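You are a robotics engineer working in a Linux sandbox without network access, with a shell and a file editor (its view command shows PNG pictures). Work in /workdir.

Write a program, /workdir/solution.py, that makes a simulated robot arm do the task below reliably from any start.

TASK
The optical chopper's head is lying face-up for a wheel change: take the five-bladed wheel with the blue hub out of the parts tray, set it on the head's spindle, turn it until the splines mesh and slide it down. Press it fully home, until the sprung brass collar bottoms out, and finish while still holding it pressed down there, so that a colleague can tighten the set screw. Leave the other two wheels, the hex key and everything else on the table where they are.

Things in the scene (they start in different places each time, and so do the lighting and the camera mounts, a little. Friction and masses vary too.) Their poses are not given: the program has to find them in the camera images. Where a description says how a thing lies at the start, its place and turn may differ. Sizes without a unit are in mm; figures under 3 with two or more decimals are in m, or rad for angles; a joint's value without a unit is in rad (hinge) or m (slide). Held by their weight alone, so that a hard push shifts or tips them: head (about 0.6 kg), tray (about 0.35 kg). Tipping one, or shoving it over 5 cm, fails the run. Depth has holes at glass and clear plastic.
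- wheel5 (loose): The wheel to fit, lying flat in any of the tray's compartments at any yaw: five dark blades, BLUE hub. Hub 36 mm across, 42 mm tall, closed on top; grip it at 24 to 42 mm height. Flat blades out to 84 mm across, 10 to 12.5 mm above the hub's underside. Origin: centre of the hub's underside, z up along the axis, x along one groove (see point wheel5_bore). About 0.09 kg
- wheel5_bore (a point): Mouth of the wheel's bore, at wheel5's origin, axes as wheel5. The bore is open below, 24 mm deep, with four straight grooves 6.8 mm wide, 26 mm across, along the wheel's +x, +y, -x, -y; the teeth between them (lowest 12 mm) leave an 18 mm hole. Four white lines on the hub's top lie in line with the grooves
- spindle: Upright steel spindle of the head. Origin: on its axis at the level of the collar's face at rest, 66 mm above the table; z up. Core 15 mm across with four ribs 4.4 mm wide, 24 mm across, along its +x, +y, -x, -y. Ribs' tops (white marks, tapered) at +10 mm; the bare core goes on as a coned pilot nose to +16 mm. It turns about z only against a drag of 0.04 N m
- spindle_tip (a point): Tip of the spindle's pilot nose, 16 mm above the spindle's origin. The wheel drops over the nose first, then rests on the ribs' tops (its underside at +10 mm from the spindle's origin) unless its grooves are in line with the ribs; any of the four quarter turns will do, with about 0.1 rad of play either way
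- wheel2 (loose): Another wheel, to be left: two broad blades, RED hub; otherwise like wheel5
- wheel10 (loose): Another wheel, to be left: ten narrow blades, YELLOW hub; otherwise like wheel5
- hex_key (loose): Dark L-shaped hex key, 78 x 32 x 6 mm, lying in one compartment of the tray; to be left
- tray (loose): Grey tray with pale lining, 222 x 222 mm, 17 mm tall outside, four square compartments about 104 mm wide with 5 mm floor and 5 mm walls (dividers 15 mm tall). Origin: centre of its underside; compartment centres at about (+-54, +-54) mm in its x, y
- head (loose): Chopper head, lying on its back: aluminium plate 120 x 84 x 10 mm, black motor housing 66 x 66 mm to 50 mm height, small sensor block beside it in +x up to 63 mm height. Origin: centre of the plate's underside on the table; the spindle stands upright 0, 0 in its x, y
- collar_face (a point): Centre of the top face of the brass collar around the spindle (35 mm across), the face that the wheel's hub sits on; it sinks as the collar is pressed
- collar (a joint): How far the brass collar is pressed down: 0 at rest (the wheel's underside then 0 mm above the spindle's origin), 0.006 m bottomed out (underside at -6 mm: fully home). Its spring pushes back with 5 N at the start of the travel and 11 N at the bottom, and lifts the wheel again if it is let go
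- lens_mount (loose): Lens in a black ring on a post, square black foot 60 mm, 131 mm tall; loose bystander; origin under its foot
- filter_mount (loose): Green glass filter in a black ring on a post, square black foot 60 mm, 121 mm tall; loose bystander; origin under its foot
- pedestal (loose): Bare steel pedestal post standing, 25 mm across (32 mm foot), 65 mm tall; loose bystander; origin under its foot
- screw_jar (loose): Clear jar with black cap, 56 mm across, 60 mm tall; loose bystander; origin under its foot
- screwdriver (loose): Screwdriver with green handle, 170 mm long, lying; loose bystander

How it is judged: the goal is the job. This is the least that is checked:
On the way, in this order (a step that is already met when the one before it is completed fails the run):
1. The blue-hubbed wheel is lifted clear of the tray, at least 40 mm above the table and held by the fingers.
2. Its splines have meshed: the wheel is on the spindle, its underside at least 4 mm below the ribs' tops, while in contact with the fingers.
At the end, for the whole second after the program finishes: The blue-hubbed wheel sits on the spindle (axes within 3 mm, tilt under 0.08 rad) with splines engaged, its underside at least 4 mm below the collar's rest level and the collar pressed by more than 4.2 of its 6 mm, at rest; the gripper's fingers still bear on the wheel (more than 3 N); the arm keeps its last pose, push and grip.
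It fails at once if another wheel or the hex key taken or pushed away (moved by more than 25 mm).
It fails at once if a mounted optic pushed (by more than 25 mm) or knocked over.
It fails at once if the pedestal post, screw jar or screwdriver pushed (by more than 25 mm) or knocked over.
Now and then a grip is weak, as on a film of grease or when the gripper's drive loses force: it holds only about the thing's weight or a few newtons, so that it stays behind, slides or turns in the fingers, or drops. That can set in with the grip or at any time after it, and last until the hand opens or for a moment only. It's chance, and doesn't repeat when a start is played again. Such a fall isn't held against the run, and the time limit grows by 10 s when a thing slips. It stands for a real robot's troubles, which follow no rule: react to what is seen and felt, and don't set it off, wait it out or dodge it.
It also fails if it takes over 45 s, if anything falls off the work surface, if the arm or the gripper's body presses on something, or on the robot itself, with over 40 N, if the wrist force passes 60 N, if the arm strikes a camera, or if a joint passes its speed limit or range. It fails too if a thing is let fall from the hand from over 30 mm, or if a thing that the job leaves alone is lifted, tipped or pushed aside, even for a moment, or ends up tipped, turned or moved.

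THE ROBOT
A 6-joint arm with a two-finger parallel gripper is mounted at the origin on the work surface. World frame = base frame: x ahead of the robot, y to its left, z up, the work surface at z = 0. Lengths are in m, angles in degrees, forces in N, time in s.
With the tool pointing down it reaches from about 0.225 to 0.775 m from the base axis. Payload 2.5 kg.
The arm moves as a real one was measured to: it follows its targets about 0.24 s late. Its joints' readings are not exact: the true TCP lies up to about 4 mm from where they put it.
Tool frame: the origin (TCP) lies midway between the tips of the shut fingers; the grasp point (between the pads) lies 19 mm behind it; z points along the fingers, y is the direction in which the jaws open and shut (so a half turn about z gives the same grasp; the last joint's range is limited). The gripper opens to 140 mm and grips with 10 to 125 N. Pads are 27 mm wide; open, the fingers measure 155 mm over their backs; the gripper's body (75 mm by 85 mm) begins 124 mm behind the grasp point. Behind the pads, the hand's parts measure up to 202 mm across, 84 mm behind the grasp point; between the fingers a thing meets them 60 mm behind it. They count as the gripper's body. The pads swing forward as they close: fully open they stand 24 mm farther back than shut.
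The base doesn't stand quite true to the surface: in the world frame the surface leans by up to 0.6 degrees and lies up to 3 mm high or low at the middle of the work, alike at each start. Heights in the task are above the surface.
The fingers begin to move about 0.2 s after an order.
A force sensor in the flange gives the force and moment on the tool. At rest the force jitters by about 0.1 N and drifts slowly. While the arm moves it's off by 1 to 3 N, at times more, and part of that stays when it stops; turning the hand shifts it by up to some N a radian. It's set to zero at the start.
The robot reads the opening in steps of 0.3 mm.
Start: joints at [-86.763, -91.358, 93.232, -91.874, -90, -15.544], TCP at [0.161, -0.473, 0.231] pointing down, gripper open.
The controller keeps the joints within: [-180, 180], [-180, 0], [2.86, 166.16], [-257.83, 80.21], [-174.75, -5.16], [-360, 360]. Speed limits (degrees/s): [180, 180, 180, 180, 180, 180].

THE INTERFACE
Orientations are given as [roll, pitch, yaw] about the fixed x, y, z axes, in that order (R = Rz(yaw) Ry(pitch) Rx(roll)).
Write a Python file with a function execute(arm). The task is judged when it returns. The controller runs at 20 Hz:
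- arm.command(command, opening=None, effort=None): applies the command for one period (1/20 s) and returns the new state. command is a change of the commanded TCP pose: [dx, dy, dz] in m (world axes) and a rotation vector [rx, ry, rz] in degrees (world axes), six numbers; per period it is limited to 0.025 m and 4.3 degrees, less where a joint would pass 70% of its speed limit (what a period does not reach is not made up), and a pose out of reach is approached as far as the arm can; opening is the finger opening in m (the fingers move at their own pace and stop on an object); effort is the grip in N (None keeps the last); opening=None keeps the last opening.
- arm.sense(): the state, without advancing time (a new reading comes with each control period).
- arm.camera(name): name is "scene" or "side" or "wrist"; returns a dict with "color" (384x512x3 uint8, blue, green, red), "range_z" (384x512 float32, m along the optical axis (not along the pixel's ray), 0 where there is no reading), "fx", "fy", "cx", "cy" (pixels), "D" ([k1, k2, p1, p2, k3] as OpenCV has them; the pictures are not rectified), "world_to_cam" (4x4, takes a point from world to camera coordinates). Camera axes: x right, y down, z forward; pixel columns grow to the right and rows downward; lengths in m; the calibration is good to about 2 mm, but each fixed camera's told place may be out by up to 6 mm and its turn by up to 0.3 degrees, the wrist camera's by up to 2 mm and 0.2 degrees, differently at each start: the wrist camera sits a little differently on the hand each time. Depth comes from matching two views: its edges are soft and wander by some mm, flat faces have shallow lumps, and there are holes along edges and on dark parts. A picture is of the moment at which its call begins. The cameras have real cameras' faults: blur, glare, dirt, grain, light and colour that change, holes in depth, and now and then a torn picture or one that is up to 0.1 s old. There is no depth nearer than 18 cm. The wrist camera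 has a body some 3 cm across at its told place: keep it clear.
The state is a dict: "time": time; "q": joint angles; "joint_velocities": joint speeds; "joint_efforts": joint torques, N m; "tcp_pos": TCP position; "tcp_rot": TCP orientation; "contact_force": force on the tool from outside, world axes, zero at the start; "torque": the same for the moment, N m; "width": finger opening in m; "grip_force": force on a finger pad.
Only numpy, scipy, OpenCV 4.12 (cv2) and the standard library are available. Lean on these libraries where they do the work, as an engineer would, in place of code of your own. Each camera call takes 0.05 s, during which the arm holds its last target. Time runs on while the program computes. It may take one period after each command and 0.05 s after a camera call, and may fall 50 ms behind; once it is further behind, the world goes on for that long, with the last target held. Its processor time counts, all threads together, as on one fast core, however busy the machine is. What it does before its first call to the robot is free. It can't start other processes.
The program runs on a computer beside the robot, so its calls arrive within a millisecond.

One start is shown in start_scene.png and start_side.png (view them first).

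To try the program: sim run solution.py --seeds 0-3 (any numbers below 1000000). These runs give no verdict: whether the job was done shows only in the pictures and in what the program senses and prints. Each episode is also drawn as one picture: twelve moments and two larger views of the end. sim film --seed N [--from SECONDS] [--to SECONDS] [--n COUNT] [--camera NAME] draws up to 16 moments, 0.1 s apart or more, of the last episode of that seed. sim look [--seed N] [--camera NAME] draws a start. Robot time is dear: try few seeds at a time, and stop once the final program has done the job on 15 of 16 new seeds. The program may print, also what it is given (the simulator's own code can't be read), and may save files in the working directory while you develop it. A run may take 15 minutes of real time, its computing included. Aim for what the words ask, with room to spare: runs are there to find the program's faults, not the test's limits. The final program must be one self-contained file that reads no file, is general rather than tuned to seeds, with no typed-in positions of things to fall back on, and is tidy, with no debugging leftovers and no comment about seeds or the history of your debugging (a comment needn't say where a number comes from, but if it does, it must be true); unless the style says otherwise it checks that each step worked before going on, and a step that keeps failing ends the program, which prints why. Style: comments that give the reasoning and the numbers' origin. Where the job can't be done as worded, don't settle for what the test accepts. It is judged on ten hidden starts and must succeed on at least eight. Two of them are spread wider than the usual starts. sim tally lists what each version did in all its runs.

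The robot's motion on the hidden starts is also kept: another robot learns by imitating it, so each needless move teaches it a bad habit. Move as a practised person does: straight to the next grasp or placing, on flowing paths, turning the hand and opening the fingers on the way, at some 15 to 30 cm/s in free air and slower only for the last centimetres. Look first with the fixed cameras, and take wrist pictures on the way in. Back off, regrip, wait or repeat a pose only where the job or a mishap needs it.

```bash
cd /workdir; ls -la; sim --help; sim run --help; nproc; python3 -c "import cv2,scipy;print(cv2.__version__,scipy.__version__)"
```

View /workdir/start_scene.png

View /workdir/start_side.png

```text
total 476
drwxr-xr-x  3 agent agent   4096 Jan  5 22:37 .
drwxr-xr-x 23 root  root    4096 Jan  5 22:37 ..
drwxr-xr-x  2 agent agent   4096 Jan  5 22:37 pics
-rw-r--r--  1 agent agent 229879 Jan  1  1970 start_scene.png
-rw-r--r--  1 agent agent 241284 Jan  1  1970 start_side.png
usage: sim [-h] {run,look,film,tally} ...

positional arguments:
  {run,look,film,tally}

options:
  -h, --help            show this help message and exit
usage: sim run [-h] [--seeds SEEDS] [--film] program

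positional arguments:
  program

options:
  -h, --help     show this help message and exit
  --seeds SEEDS
  --film
4
4.12.0 1.16.1
```

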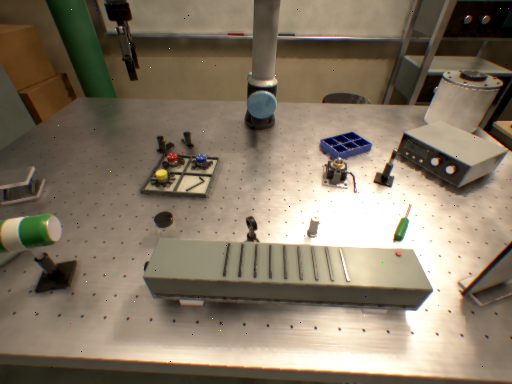

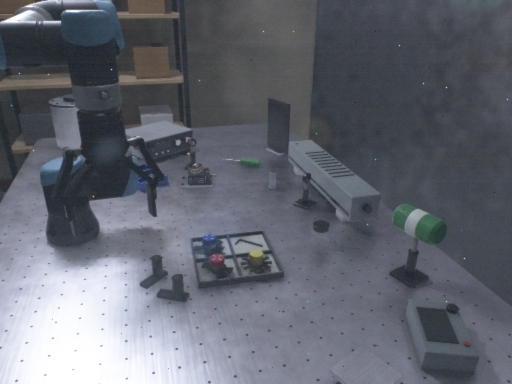

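```bash
cd /workdir; mkdir -p data; cat > probe0.py <<'E'
import pickle, numpy as np, time, os
def execute(arm):
    s=arm.sense(); print(s)
    d={n:arm.camera(n) for n in ("scene","side","wrist")}
    for n,c in d.items():
        print(n,{k:v for k,v in c.items() if k not in("color","range_z")}); print(np.linalg.inv(c["world_to_cam"]).round(3))
    d['s']=s
    k=len([f for f in os.listdir('data') if f.startswith('start')])
    pickle.dump(d,open('data/start_%d.pkl'%int(d['scene']['color'].sum()),'wb'))
E
sim run probe0.py --seeds 0; ls -la data pics; sim look --help; sim film --help; for s in 1 2 3; do sim look --seed $s; done
```

```text
seed 0: ran (1.45 s)
  peaks (forces smoothed over 0.04 s; joint_speed as a share of its limit): {'wrist_N': 0.02, 'joint_speed': 0.0}
  printed:
    {'time': 0.0, 'q': array([-86.7632281 , -91.35812043,  93.23237997, -91.87378245,
           -90.00021046, -15.54480335]), 'joint_velocities': array([ 0.08956361, -0.04041911, -0.17726492, -0.09395791, -0.12935972,
           -0.00292296]), 'joint_efforts': array([ 2.16078502e-01, -2.25751769e+01, -2.37080679e+01, -2.64636420e+00,
            1.44396275e-02,  3.29799939e-03]), 'tcp_pos': array([ 0.16098366, -0.47337997,  0.23119296]), 'tcp_rot': array([ 1.79999925e+02,  5.16040142e-04, -7.12184248e+01]), 'contact_force': array([0., 0., 0.]), 'torque': array([-7.98158269e-05, -1.12303418e-03,  6.79335057e-04]), 'grip_force': 0.0, 'width': 0.139932}
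    scene {'fx': 265.70666666666665, 'fy': 265.70666666666665, 'cx': 255.5, 'cy': 191.5, 'D': array([0.0016, 0.    , 0.    , 0.    , 0.    ]), 'world_to_cam': array([[-0.04990305,  0.99875296,  0.00148872,  0.02553571],
           [ 0.66518485,  0.034348  , -0.74588828, -0.33878692],
           [-0.74500926, -0.03623183, -0.66606941,  1.29971035],
           [ 0.        ,  0.        ,  0.        ,  1.        ]])}
    [[-5.000e-02  6.650e-01 -7.450e-01  1.195e+00]
     [ 9.990e-01  3.400e-02 -3.600e-02  3.300e-02]
     [ 1.000e-03 -7.460e-01 -6.660e-01  6.130e-01]
     [ 0.000e+00  0.000e+00  0.000e+00  1.000e+00]]
    side {'fx': 424.49600000000004, 'fy': 424.49600000000004, 'cx': 255.5, 'cy': 191.5, 'D': array([0., 0., 0., 0., 0.]), 'world_to_cam': array([[ 0.95508306, -0.29629766,  0.00490369, -0.5805552 ],
           [-0.11695934, -0.39210665, -0.91245432,  0.13780397],
           [ 0.27228085,  0.87089613, -0.40914919,  1.28058974],
           [ 0.        ,  0.        ,  0.        ,  1.        ]])}
    [[ 0.955 -0.117  0.272  0.222]
     [-0.296 -0.392  0.871 -1.233]
     [ 0.005 -0.912 -0.409  0.653]
     [ 0.     0.     0.     1.   ]]
    wrist {'fx': 214.33599999999998, 'fy': 229.696, 'cx': 255.59599999999998, 'cy': 189.99599999999998, 'D': array([0., 0., 0., 0., 0.]), 'world_to_cam': array([[-9.46710836e-01, -3.22084726e-01, -1.49638371e-04,
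            -3.80024231e-03],
           [-3.12370452e-01,  9.18044012e-01,  2.44171852e-01,
             4.52520884e-01],
           [-7.85066493e-02,  2.31206880e-01, -9.69731965e-01,
             5.82811343e-01],
           [ 0.00000000e+00,  0.00000000e+00,  0.00000000e+00,
             1.00000000e+00]])}
    [[-0.947 -0.312 -0.079  0.184]
     [-0.322  0.918  0.231 -0.551]
     [-0.     0.244 -0.97   0.455]
     [ 0.     0.     0.     1.   ]]
1 run
data:
total 4044
drwxr-xr-x 2 agent agent    4096 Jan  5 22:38 .
drwxr-xr-x 4 agent agent    4096 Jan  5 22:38 ..
-rw-r--r-- 1 agent agent 4130761 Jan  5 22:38 start_47197818.pkl

pics:
total 8
drwxr-xr-x 2 agent agent 4096 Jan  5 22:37 .
drwxr-xr-x 4 agent agent 4096 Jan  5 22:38 ..
usage: sim look [-h] [--seed SEED] [--camera CAMERA]

options:
  -h, --help       show this help message and exit
  --seed SEED
  --camera CAMERA
usage: sim film [-h] [--seed SEED] [--from START] [--to STOP] [--n N]
                [--camera CAMERA]

options:
  -h, --help       show this help message and exit
  --seed SEED
  --from START
  --to STOP
  --n N
  --camera CAMERA
picture: /workdir/pics/look_1.png
picture: /workdir/pics/look_2.png
picture: /workdir/pics/look_3.png
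```

```bash
cd /workdir; for s in 4 5 6; do sim look --seed $s; done; python3 -c "
import cv2,numpy as np,pickle,glob
I=[cv2.imread('pics/look_%d.png'%i) for i in range(1,7)];print(I[0].shape)
cv2.imwrite('pics/m.png',np.vstack([np.hstack(I[:3]),np.hstack(I[3:])]))
d=pickle.load(open(glob.glob('data/start*')[0],'rb'))
cv2.imwrite('pics/m2.png',np.vstack([np.hstack([d[n]['color'] for n in ('scene','side','wrist')]),np.hstack([cv2.applyColorMap((d[n]['range_z']*k).clip(0,255).astype('u1'),cv2.COLORMAP_TURBO) for n,k in (('scene',150),('side',120),('wrist',400))])]))
"
```

View /workdir/pics/m.png

View /workdir/pics/m2.png

```text
picture: /workdir/pics/look_4.png
picture: /workdir/pics/look_5.png
picture: /workdir/pics/look_6.png
(384, 512, 3)
```

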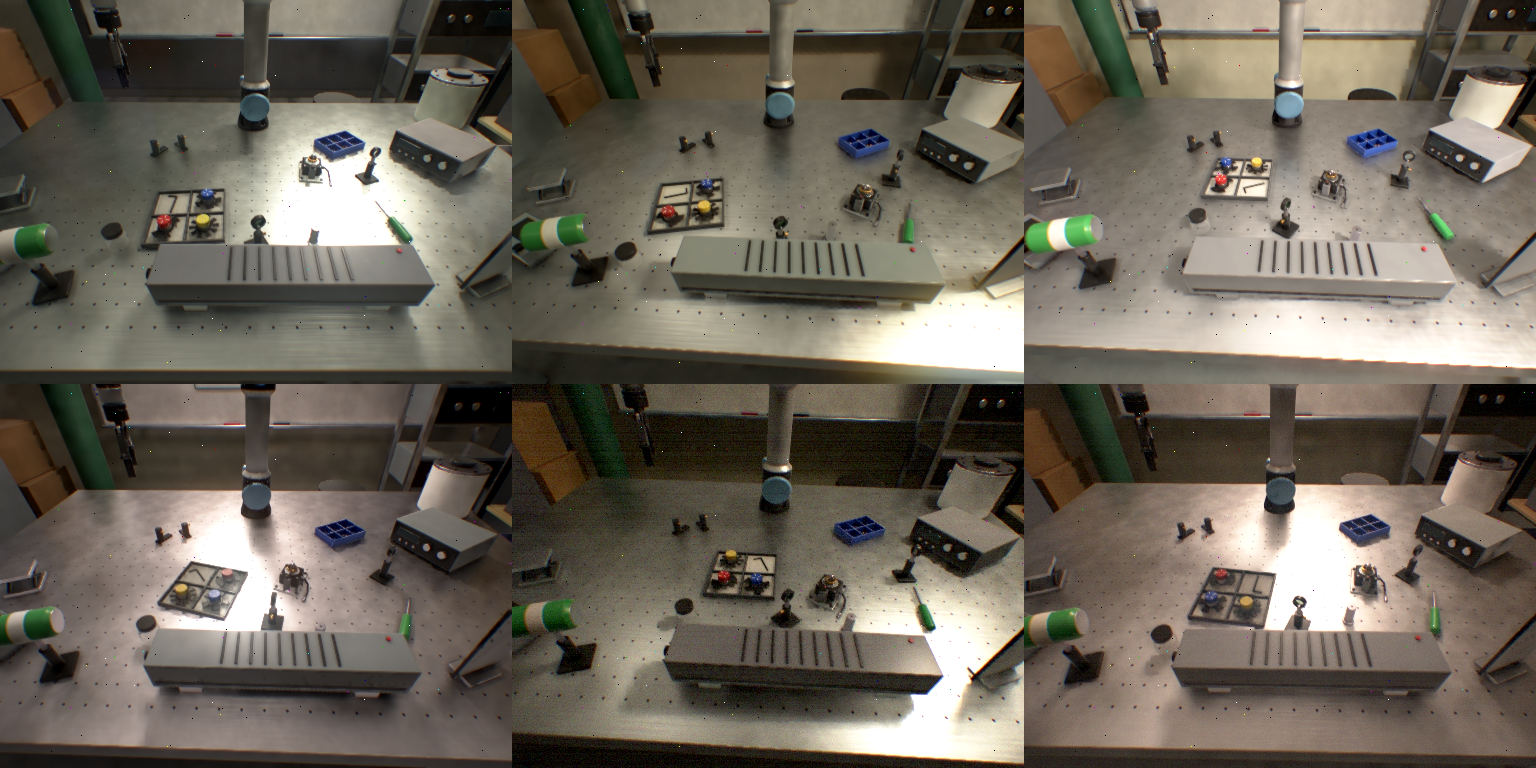

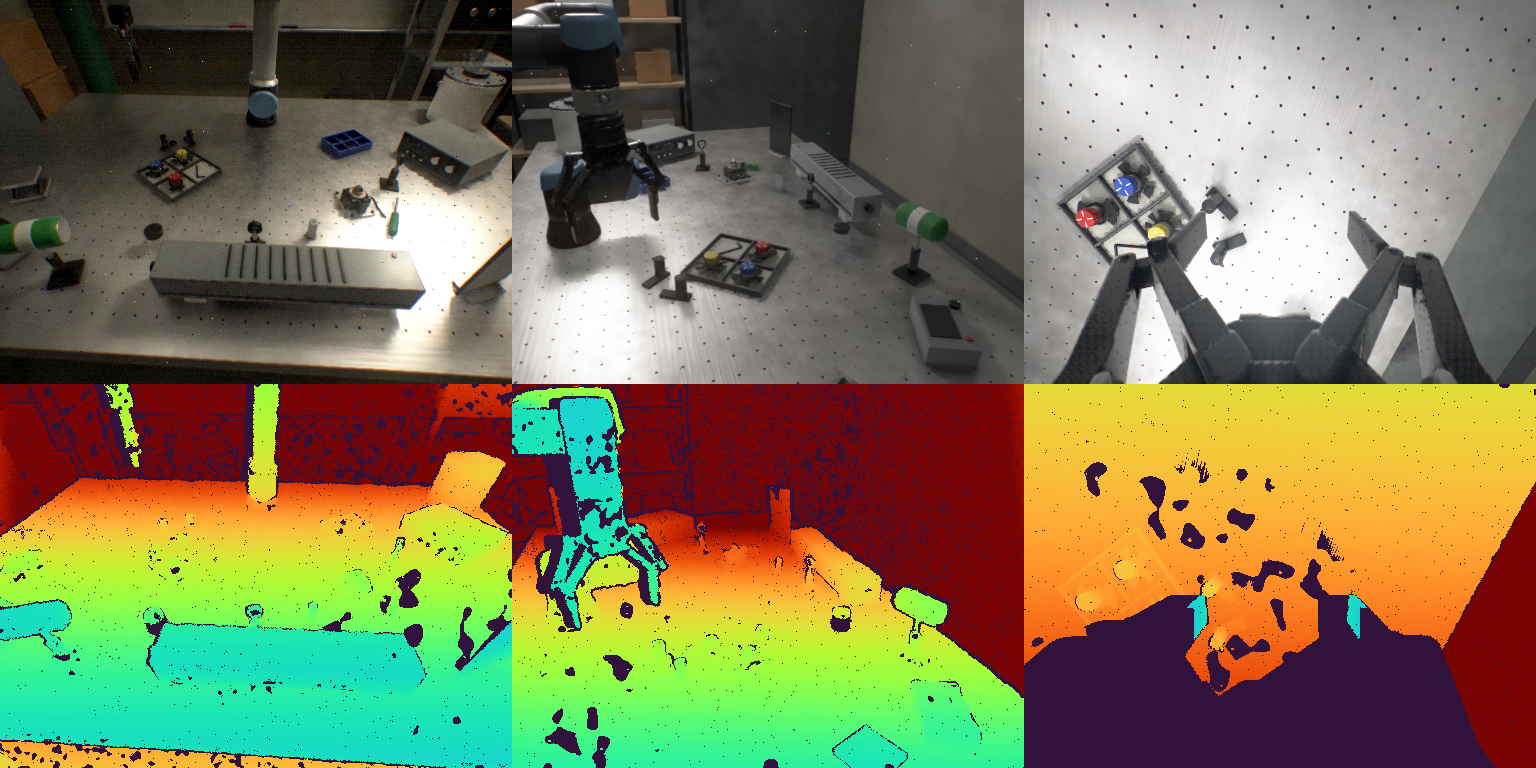

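```bash
cd /workdir; rm data/*; cat > probe0.py <<'E'
import pickle
def execute(arm):
    d={n:arm.camera(n) for n in ("scene","side","wrist")}
    d['s']=arm.sense()
    pickle.dump(d,open('data/tmp.pkl','wb'))
E
for s in 0 1 2 3 4 5 6 7 8 9; do sim run probe0.py --seeds $s | head -1; mv data/tmp.pkl data/start_$s.pkl; done
cat > hm.py <<'E'
import cv2,numpy as np,pickle
def cloud(c):
    h,w=c['range_z'].shape
    u,v=np.meshgrid(np.arange(w),np.arange(h))
    z=c['range_z']
    P=np.dstack([(u-c['cx'])/c['fx']*z,(v-c['cy'])/c['fy']*z,z])
    T=np.linalg.inv(c['world_to_cam'])
    return P@T[:3,:3].T+T[:3,3]
if __name__=='__main__':
  rows=[]
  for s in (0,1,4,5):
    d=pickle.load(open(f'data/start_{s}.pkl','rb'));r=[]
    for n in('scene','side'):
        c=d[n];P=cloud(c);m=c['range_z']>0
        print(s,n,c['D'],c['fx'])
        p=P[m];col=c['color'][m];o=np.argsort(p[:,2]);p=p[o];col=col[o]
        i=((p[:,0]-.1)/.006).astype(int);j=((p[:,1]+.55)/.006).astype(int)
        k=(i>=0)&(i<120)&(j>=0)&(j<190)&(p[:,2]<.2)
        H=np.zeros((120,190));C=np.zeros((120,190,3),'u1');H[i[k],j[k]]=p[k,2]+.02;C[i[k],j[k]]=col[k]
        r+=[C,cv2.applyColorMap((H*2000).clip(0,255).astype('u1'),cv2.COLORMAP_TURBO)]
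    rows.append(np.hstack(r))
  cv2.imwrite('pics/m.png',cv2.resize(np.vstack(rows),None,fx=2.5,fy=2.5,interpolation=0))
E
python3 hm.py
```

View /workdir/pics/m.png

```text
seed 0: ran (1.45 s)
seed 1: ran (1.45 s)
seed 2: ran (1.45 s)
seed 3: ran (1.45 s)
seed 4: ran (1.45 s)
seed 5: ran (1.45 s)
seed 6: ran (1.45 s)
seed 7: ran (1.45 s)
seed 8: ran (1.45 s)
seed 9: ran (1.45 s)
0 scene [0.0016 0.     0.     0.     0.    ] 265.70666666666665
0 side [0. 0. 0. 0. 0.] 424.49600000000004
1 scene [0.0016 0.     0.     0.     0.    ] 265.70666666666665
1 side [0. 0. 0. 0. 0.] 424.49600000000004
4 scene [0.0016 0.     0.     0.     0.    ] 265.70666666666665
4 side [0. 0. 0. 0. 0.] 424.49600000000004
5 scene [0.0016 0.     0.     0.     0.    ] 265.70666666666665
5 side [0. 0. 0. 0. 0.] 424.49600000000004
```

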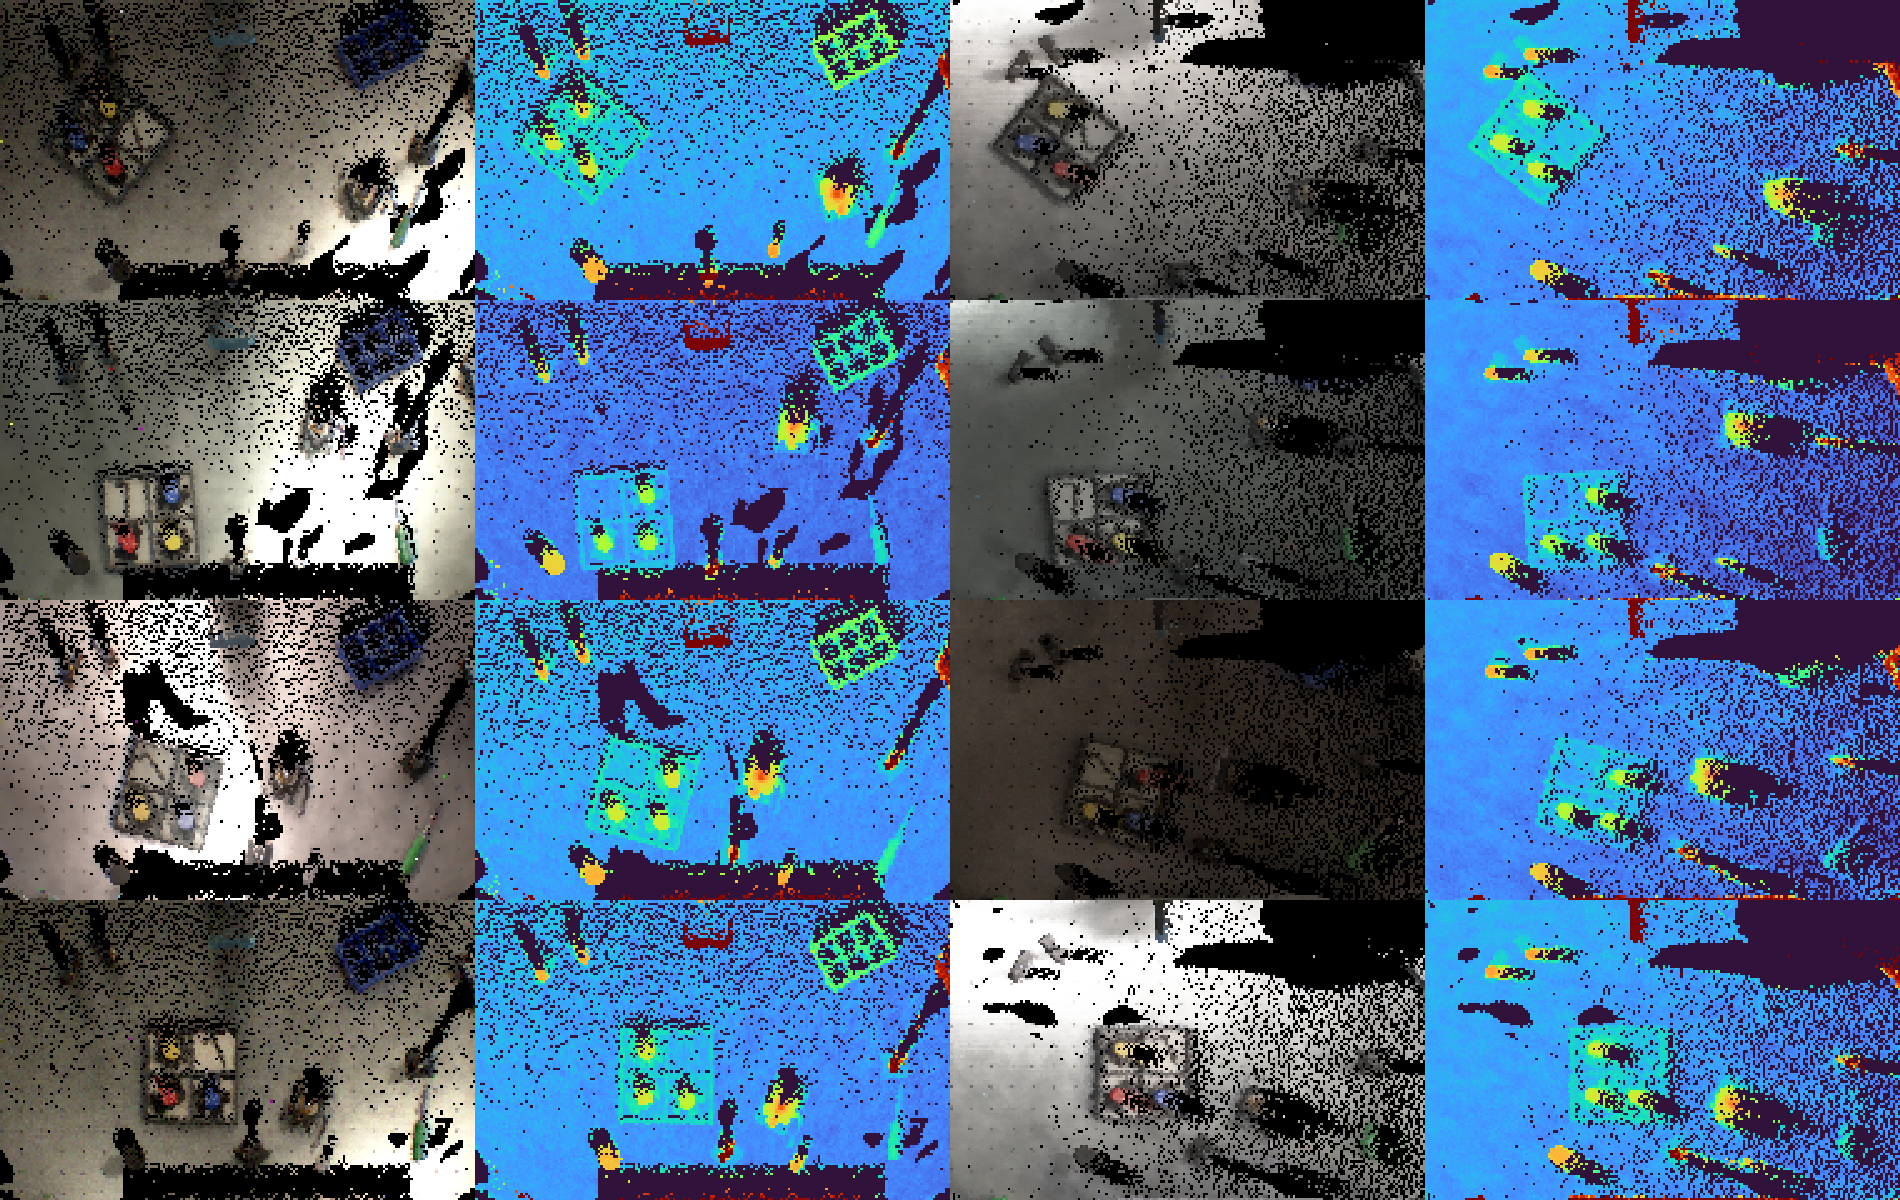

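```bash
cd /workdir; cat > coarse.py <<'E'
import cv2, numpy as np
from scipy import ndimage
CELL=0.005
MAP_MIN=np.array([0.0,-0.8]); MAP_SHAPE=(180,320)
def cloud(pic,step=1):
    z=pic['range_z'][::step,::step]
    v,u=np.nonzero(z>0); z=z[v,u]; u=u*step; v=v*step
    P=np.column_stack([(u-pic['cx'])/pic['fx']*z,(v-pic['cy'])/pic['fy']*z,z])
    T=np.linalg.inv(pic['world_to_cam'])
    return P@T[:3,:3].T+T[:3,3]
def fit_table(P):
    P=P[::7]; A=np.column_stack([P[:,:2],np.ones(len(P))]); pl=np.zeros(3)
    for band in (.03,.012,.006,.004):
        k=abs(P[:,2]-A@pl)<band
        pl=np.linalg.lstsq(A[k],P[k,2],rcond=None)[0]
    return pl
def hmap(pics):
    S=np.zeros(MAP_SHAPE,'f4')-1;pls=[]
    for pic in pics:
        P=cloud(pic); ij=np.floor((P[:,:2]-MAP_MIN)/CELL).astype(int)
        k=((ij>=0)&(ij<MAP_SHAPE)).all(1)&(P[:,2]<.2)&(P[:,2]>-.04);P=P[k];ij=ij[k]
        pl=fit_table(P);pls.append(pl)
        np.maximum.at(S,tuple(ij.T),(P[:,2]-P[:,:2]@pl[:2]-pl[2]).astype('f4'))
    return S,pls
def misfit(H,model,w):
    seen=(H>-1).astype('f4');tot=0
    for lv in np.unique(model):
        e=np.minimum(abs(H-lv)/.02,1)**2*seen
        tot=tot+cv2.filter2D(e.astype('f4'),-1,(w*(model==lv)).astype('f4'))
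    n=cv2.filter2D(seen,-1,w.astype('f4'));prior=.1*w.sum()
    return (tot+prior)/(n+prior)
g=np.arange(-16,17)*CELL;X,Y=np.meshgrid(g,g,indexing='ij');R=np.hypot(X,Y)
def heads(H):
    best=[]
    for a in np.radians(np.arange(0,180,15)):
        x=abs(X*np.cos(a)+Y*np.sin(a));y=abs(Y*np.cos(a)-X*np.sin(a))
        m=np.select([R<.0175,(x<.033)&(y<.033),(x<.06)&(y<.042)],[.07,.052,.01],0)
        best.append(misfit(H,m,np.where(m>.04,3,1)*(R<.075)))
    return np.min(best,0)
def hubs(H):
    return misfit(H,np.where(R<.02,.045,.013),(R<.016)*6+((R>.026)&(R<.05)))
def peaks(M,n):
    ij=np.argwhere((M==ndimage.minimum_filter(M,11))&(M<.8));ij=ij[np.argsort(M[tuple(ij.T)])][:n]
    return [((i+.5)*CELL+MAP_MIN,M[tuple(i)]) for i in ij]
def proj(pic,P):
    T=pic['world_to_cam'];q=P@T[:3,:3].T+T[:3,3]
    return np.stack([q[...,0]/q[...,2]*pic['fx']+pic['cx'],q[...,1]/q[...,2]*pic['fy']+pic['cy']],-1)
if __name__=='__main__':
  import pickle,time
  np.set_printoptions(precision=4,suppress=True)
  for s in range(10):
    d=pickle.load(open(f'data/start_{s}.pkl','rb'));t=time.process_time()
    H,pls=hmap([d['scene'],d['side']]);print(s,pls)
    print(' head',peaks(heads(H),3))
    for p,m in peaks(hubs(H),5):
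        cs=[]
        for n,pl in zip(('scene','side'),pls):
            u,v=proj(d[n],np.r_[p,.045+pl@np.r_[p,1]]).round().astype(int);cs.append(np.median(d[n]['color'][v-3:v+4,u-3:u+4].reshape(-1,3),0))
        print('  hub',p,round(m,2),cs)
    print(time.process_time()-t)
E
python3 coarse.py 2>&1 | sed 's/np.float32//g;s/array//g'
```

```text
0 [([-0.0099, -0.0016,  0.0125]), ([-0.0095, -0.0024,  0.0088])]
 head [(([0.5675, 0.3175]), np.float64(0.300309829448914)), (([ 0.7475, -0.2575]), np.float64(0.3279112266973295)), (([ 0.7425, -0.7175]), np.float64(0.40463523307929))]
  hub [ 0.4425 -0.3675] 0.15 [([72., 39., 32.]), ([107.,  74.,  65.])]
  hub [ 0.3625 -0.2925] 0.16 [([ 38., 100., 118.]), ([ 90., 139., 149.])]
  hub [ 0.5025 -0.2775] 0.16 [([ 18.,  22., 111.]), ([ 66.,  69., 121.])]
  hub [0.5475 0.2825] 0.37 [([101., 130., 146.]), ([50., 52., 54.])]
  hub [ 0.2275 -0.2975] 0.4 [([13., 12., 14.]), ([43., 47., 52.])]
0.8820517199999998
1 [([-0.0045, -0.0023,  0.0003]), ([-0.0081, -0.0057,  0.0027])]
 head [(([0.4075, 0.2125]), np.float64(0.28956651814238415)), (([ 0.7325, -0.3675]), np.float64(0.3496542817788388)), (([ 0.8975, -0.7975]), np.float64(0.40196000889100136))]
  hub [ 0.6825 -0.2475] 0.15 [([ 50.,  58., 171.]), ([ 57.,  60., 128.])]
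  hub [ 0.5725 -0.1375] 0.15 [([158.,  98.,  75.]), ([119.,  81.,  70.])]
  hub [ 0.6825 -0.1325] 0.15 [([ 85., 196., 213.]), ([ 88., 150., 156.])]
  hub [ 0.7875 -0.7575] 0.4 [([121., 140., 144.]), ([71., 69., 67.])]
  hub [ 0.7725 -0.6125] 0.4 [([103., 116., 124.]), ([77., 76., 73.])]
0.8188214139999999
2 [([-0.0049,  0.    ,  0.0013]), ([-0.0006, -0.0029,  0.002 ])]
 head [(([0.5775, 0.2875]), np.float64(0.26687338656651644)), (([ 0.7525, -0.7075]), np.float64(0.41639978396862043)), (([ 0.8275, -0.3525]), np.float64(0.41865432592240404))]
  hub [ 0.6475 -0.2025] 0.15 [([ 71., 182., 220.]), ([ 89., 125., 139.])]
  hub [ 0.5425 -0.2225] 0.17 [([127.,  77.,  67.]), ([119.,  93.,  91.])]
  hub [ 0.6725 -0.3075] 0.17 [([ 47.,  59., 160.]), ([ 70.,  70., 108.])]
  hub [ 0.7925 -0.7475] 0.41 [([116., 136., 141.]), ([64., 63., 61.])]
  hub [ 0.7775 -0.6025] 0.42 [([128., 157., 165.]), ([71., 70., 68.])]
0.694948267
3 [([-0.0044, -0.0068,  0.0021]), ([-0.0041, -0.01  , -0.0021])]
 head [(([0.5075, 0.1525]), np.float64(0.27311415544429457)), (([ 0.7025, -0.2325]), np.float64(0.34390601725399095)), (([ 0.8975, -0.7975]), np.float64(0.3593871008687279))]
  hub [ 0.4125 -0.1075] 0.16 [([117., 230., 255.]), ([41., 72., 86.])]
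  hub [ 0.4125 -0.2125] 0.16 [([174., 106.,  87.]), ([48., 39., 38.])]
  hub [ 0.5175 -0.2125] 0.16 [([ 78.,  87., 243.]), ([42., 49., 82.])]
  hub [ 0.7225 -0.7275] 0.39 [([120., 125., 130.]), ([37., 42., 45.])]
  hub [ 0.7775 -0.6025] 0.4 [([240., 253., 255.]), ([34., 40., 43.])]
0.8862535189999998
4 [([-0.0084, -0.0042,  0.0104]), ([-0.0073, -0.0024,  0.0054])]
 head [(([0.5225, 0.1325]), np.float64(0.2687084902478207)), (([ 0.7625, -0.2575]), np.float64(0.3225639983638914)), (([0.8975, 0.6625]), np.float64(0.38861354607871534))]
  hub [ 0.6075 -0.2125] 0.14 [([100., 174., 209.]), ([ 41.,  81., 101.])]
  hub [ 0.6325 -0.1025] 0.15 [([203., 176., 177.]), ([52., 40., 36.])]
  hub [ 0.5275 -0.0775] 0.16 [([152., 160., 212.]), ([28., 34., 72.])]
  hub [ 0.7175 -0.7275] 0.39 [([57., 67., 79.]), ([41., 47., 50.])]
  hub [ 0.7725 -0.6025] 0.41 [([ 94., 103., 107.]), ([39., 45., 48.])]
0.6944080169999998
5 [([-0.0078, -0.0071,  0.0082]), ([-0.0042, -0.0027,  0.0076])]
 head [(([ 0.8975, -0.7975]), np.float64(0.24546427741408022)), (([0.5975, 0.1825]), np.float64(0.2688625362262666)), (([ 0.7225, -0.2225]), np.float64(0.34502643414285605))]
  hub [ 0.4575 -0.1375] 0.15 [([ 66., 144., 180.]), ([137., 208., 227.])]
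  hub [ 0.5675 -0.1475] 0.17 [([ 42.,  46., 147.]), ([ 97., 103., 191.])]
  hub [ 0.5725 -0.0425] 0.18 [([105.,  65.,  53.]), ([161., 115., 107.])]
  hub [ 0.7875 -0.7575] 0.39 [([192., 217., 230.]), ([99., 96., 99.])]
  hub [0.5575 0.1725] 0.41 [([58., 78., 96.]), ([77., 77., 80.])]
0.6831037069999999
6 [([-0.0037, -0.0053,  0.0046]), ([-0.0015, -0.0051,  0.0056])]
 head [(([0.5425, 0.2875]), np.float64(0.2737930582489388)), (([ 0.7975, -0.2775]), np.float64(0.2989991515707005)), (([ 0.7825, -0.6275]), np.float64(0.41366259783808834))]
  hub [ 0.6725 -0.0825] 0.15 [([ 93., 157., 196.]), ([ 61., 100., 112.])]
  hub [ 0.6475 -0.1925] 0.15 [([120.,  78.,  74.]), ([94., 60., 50.])]
  hub [ 0.5525 -0.1775] 0.18 [([ 60.,  64., 158.]), ([ 51.,  52., 101.])]
  hub [ 0.7225 -0.7275] 0.39 [([68., 79., 97.]), ([60., 60., 59.])]
  hub [ 0.2825 -0.3775] 0.4 [([46., 52., 78.]), ([34., 35., 36.])]
0.728548924
7 [([-0.0084, -0.0042,  0.0085]), ([-0.0053, -0.0048,  0.0057])]
 head [(([0.5925, 0.2175]), np.float64(0.2853047722212823)), (([ 0.8975, -0.7975]), np.float64(0.30439344168506505)), (([ 0.7475, -0.2625]), np.float64(0.32058686901228783))]
  hub [ 0.5375 -0.3025] 0.15 [([ 52., 125., 160.]), ([106., 179., 186.])]
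  hub [ 0.4425 -0.2525] 0.16 [([105.,  52.,  50.]), ([137.,  91.,  75.])]
  hub [ 0.4875 -0.1575] 0.17 [([ 33.,  34., 149.]), ([ 80.,  86., 154.])]
  hub [ 0.7225 -0.7275] 0.39 [([42., 47., 57.]), ([196., 206., 197.])]
  hub [ 0.2725 -0.3775] 0.39 [([20., 20., 28.]), ([44., 47., 45.])]
0.7438308189999994
8 [([-0.0032, -0.0091, -0.001 ]), ([-0.0075, -0.007 ,  0.003 ])]
 head [(([0.6225, 0.0775]), np.float64(0.293105686373115)), (([ 0.7225, -0.2475]), np.float64(0.33378137819548276)), (([ 0.7425, -0.7225]), np.float64(0.44342279375729593))]
  hub [ 0.6025 -0.0825] 0.14 [([105.,  61.,  51.]), ([202., 160., 142.])]
  hub [ 0.4875 -0.0875] 0.15 [([ 50., 113., 127.]), ([150., 231., 235.])]
  hub [ 0.4825 -0.1925] 0.16 [([ 68.,  72., 137.]), ([120., 118., 218.])]
  hub [ 0.2775 -0.3825] 0.36 [([41., 42., 51.]), ([120., 121., 117.])]
  hub [ 0.7725 -0.6075] 0.39 [([59., 66., 72.]), ([181., 179., 173.])]
0.7286942169999993
9 [([-0.0036, -0.0013,  0.0037]), ([-0.0071, -0.0005,  0.004 ])]
 head [(([0.4975, 0.3025]), np.float64(0.26393909655632897)), (([ 0.8275, -0.2725]), np.float64(0.33825336481821766)), (([0.8975, 0.6425]), np.float64(0.4157378239069379))]
  hub [ 0.5375 -0.1775] 0.14 [([ 25.,  32., 139.]), ([ 63.,  63., 116.])]
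  hub [ 0.6325 -0.1275] 0.15 [([99., 65., 64.]), ([109.,  80.,  72.])]
  hub [ 0.5875 -0.2775] 0.15 [([ 46., 127., 182.]), ([ 80., 128., 150.])]
  hub [ 0.7825 -0.7475] 0.41 [([179., 209., 242.]), ([79., 76., 76.])]
  hub [ 0.7725 -0.5975] 0.41 [([ 92., 107., 123.]), ([85., 82., 82.])]
0.9107553729999989
```

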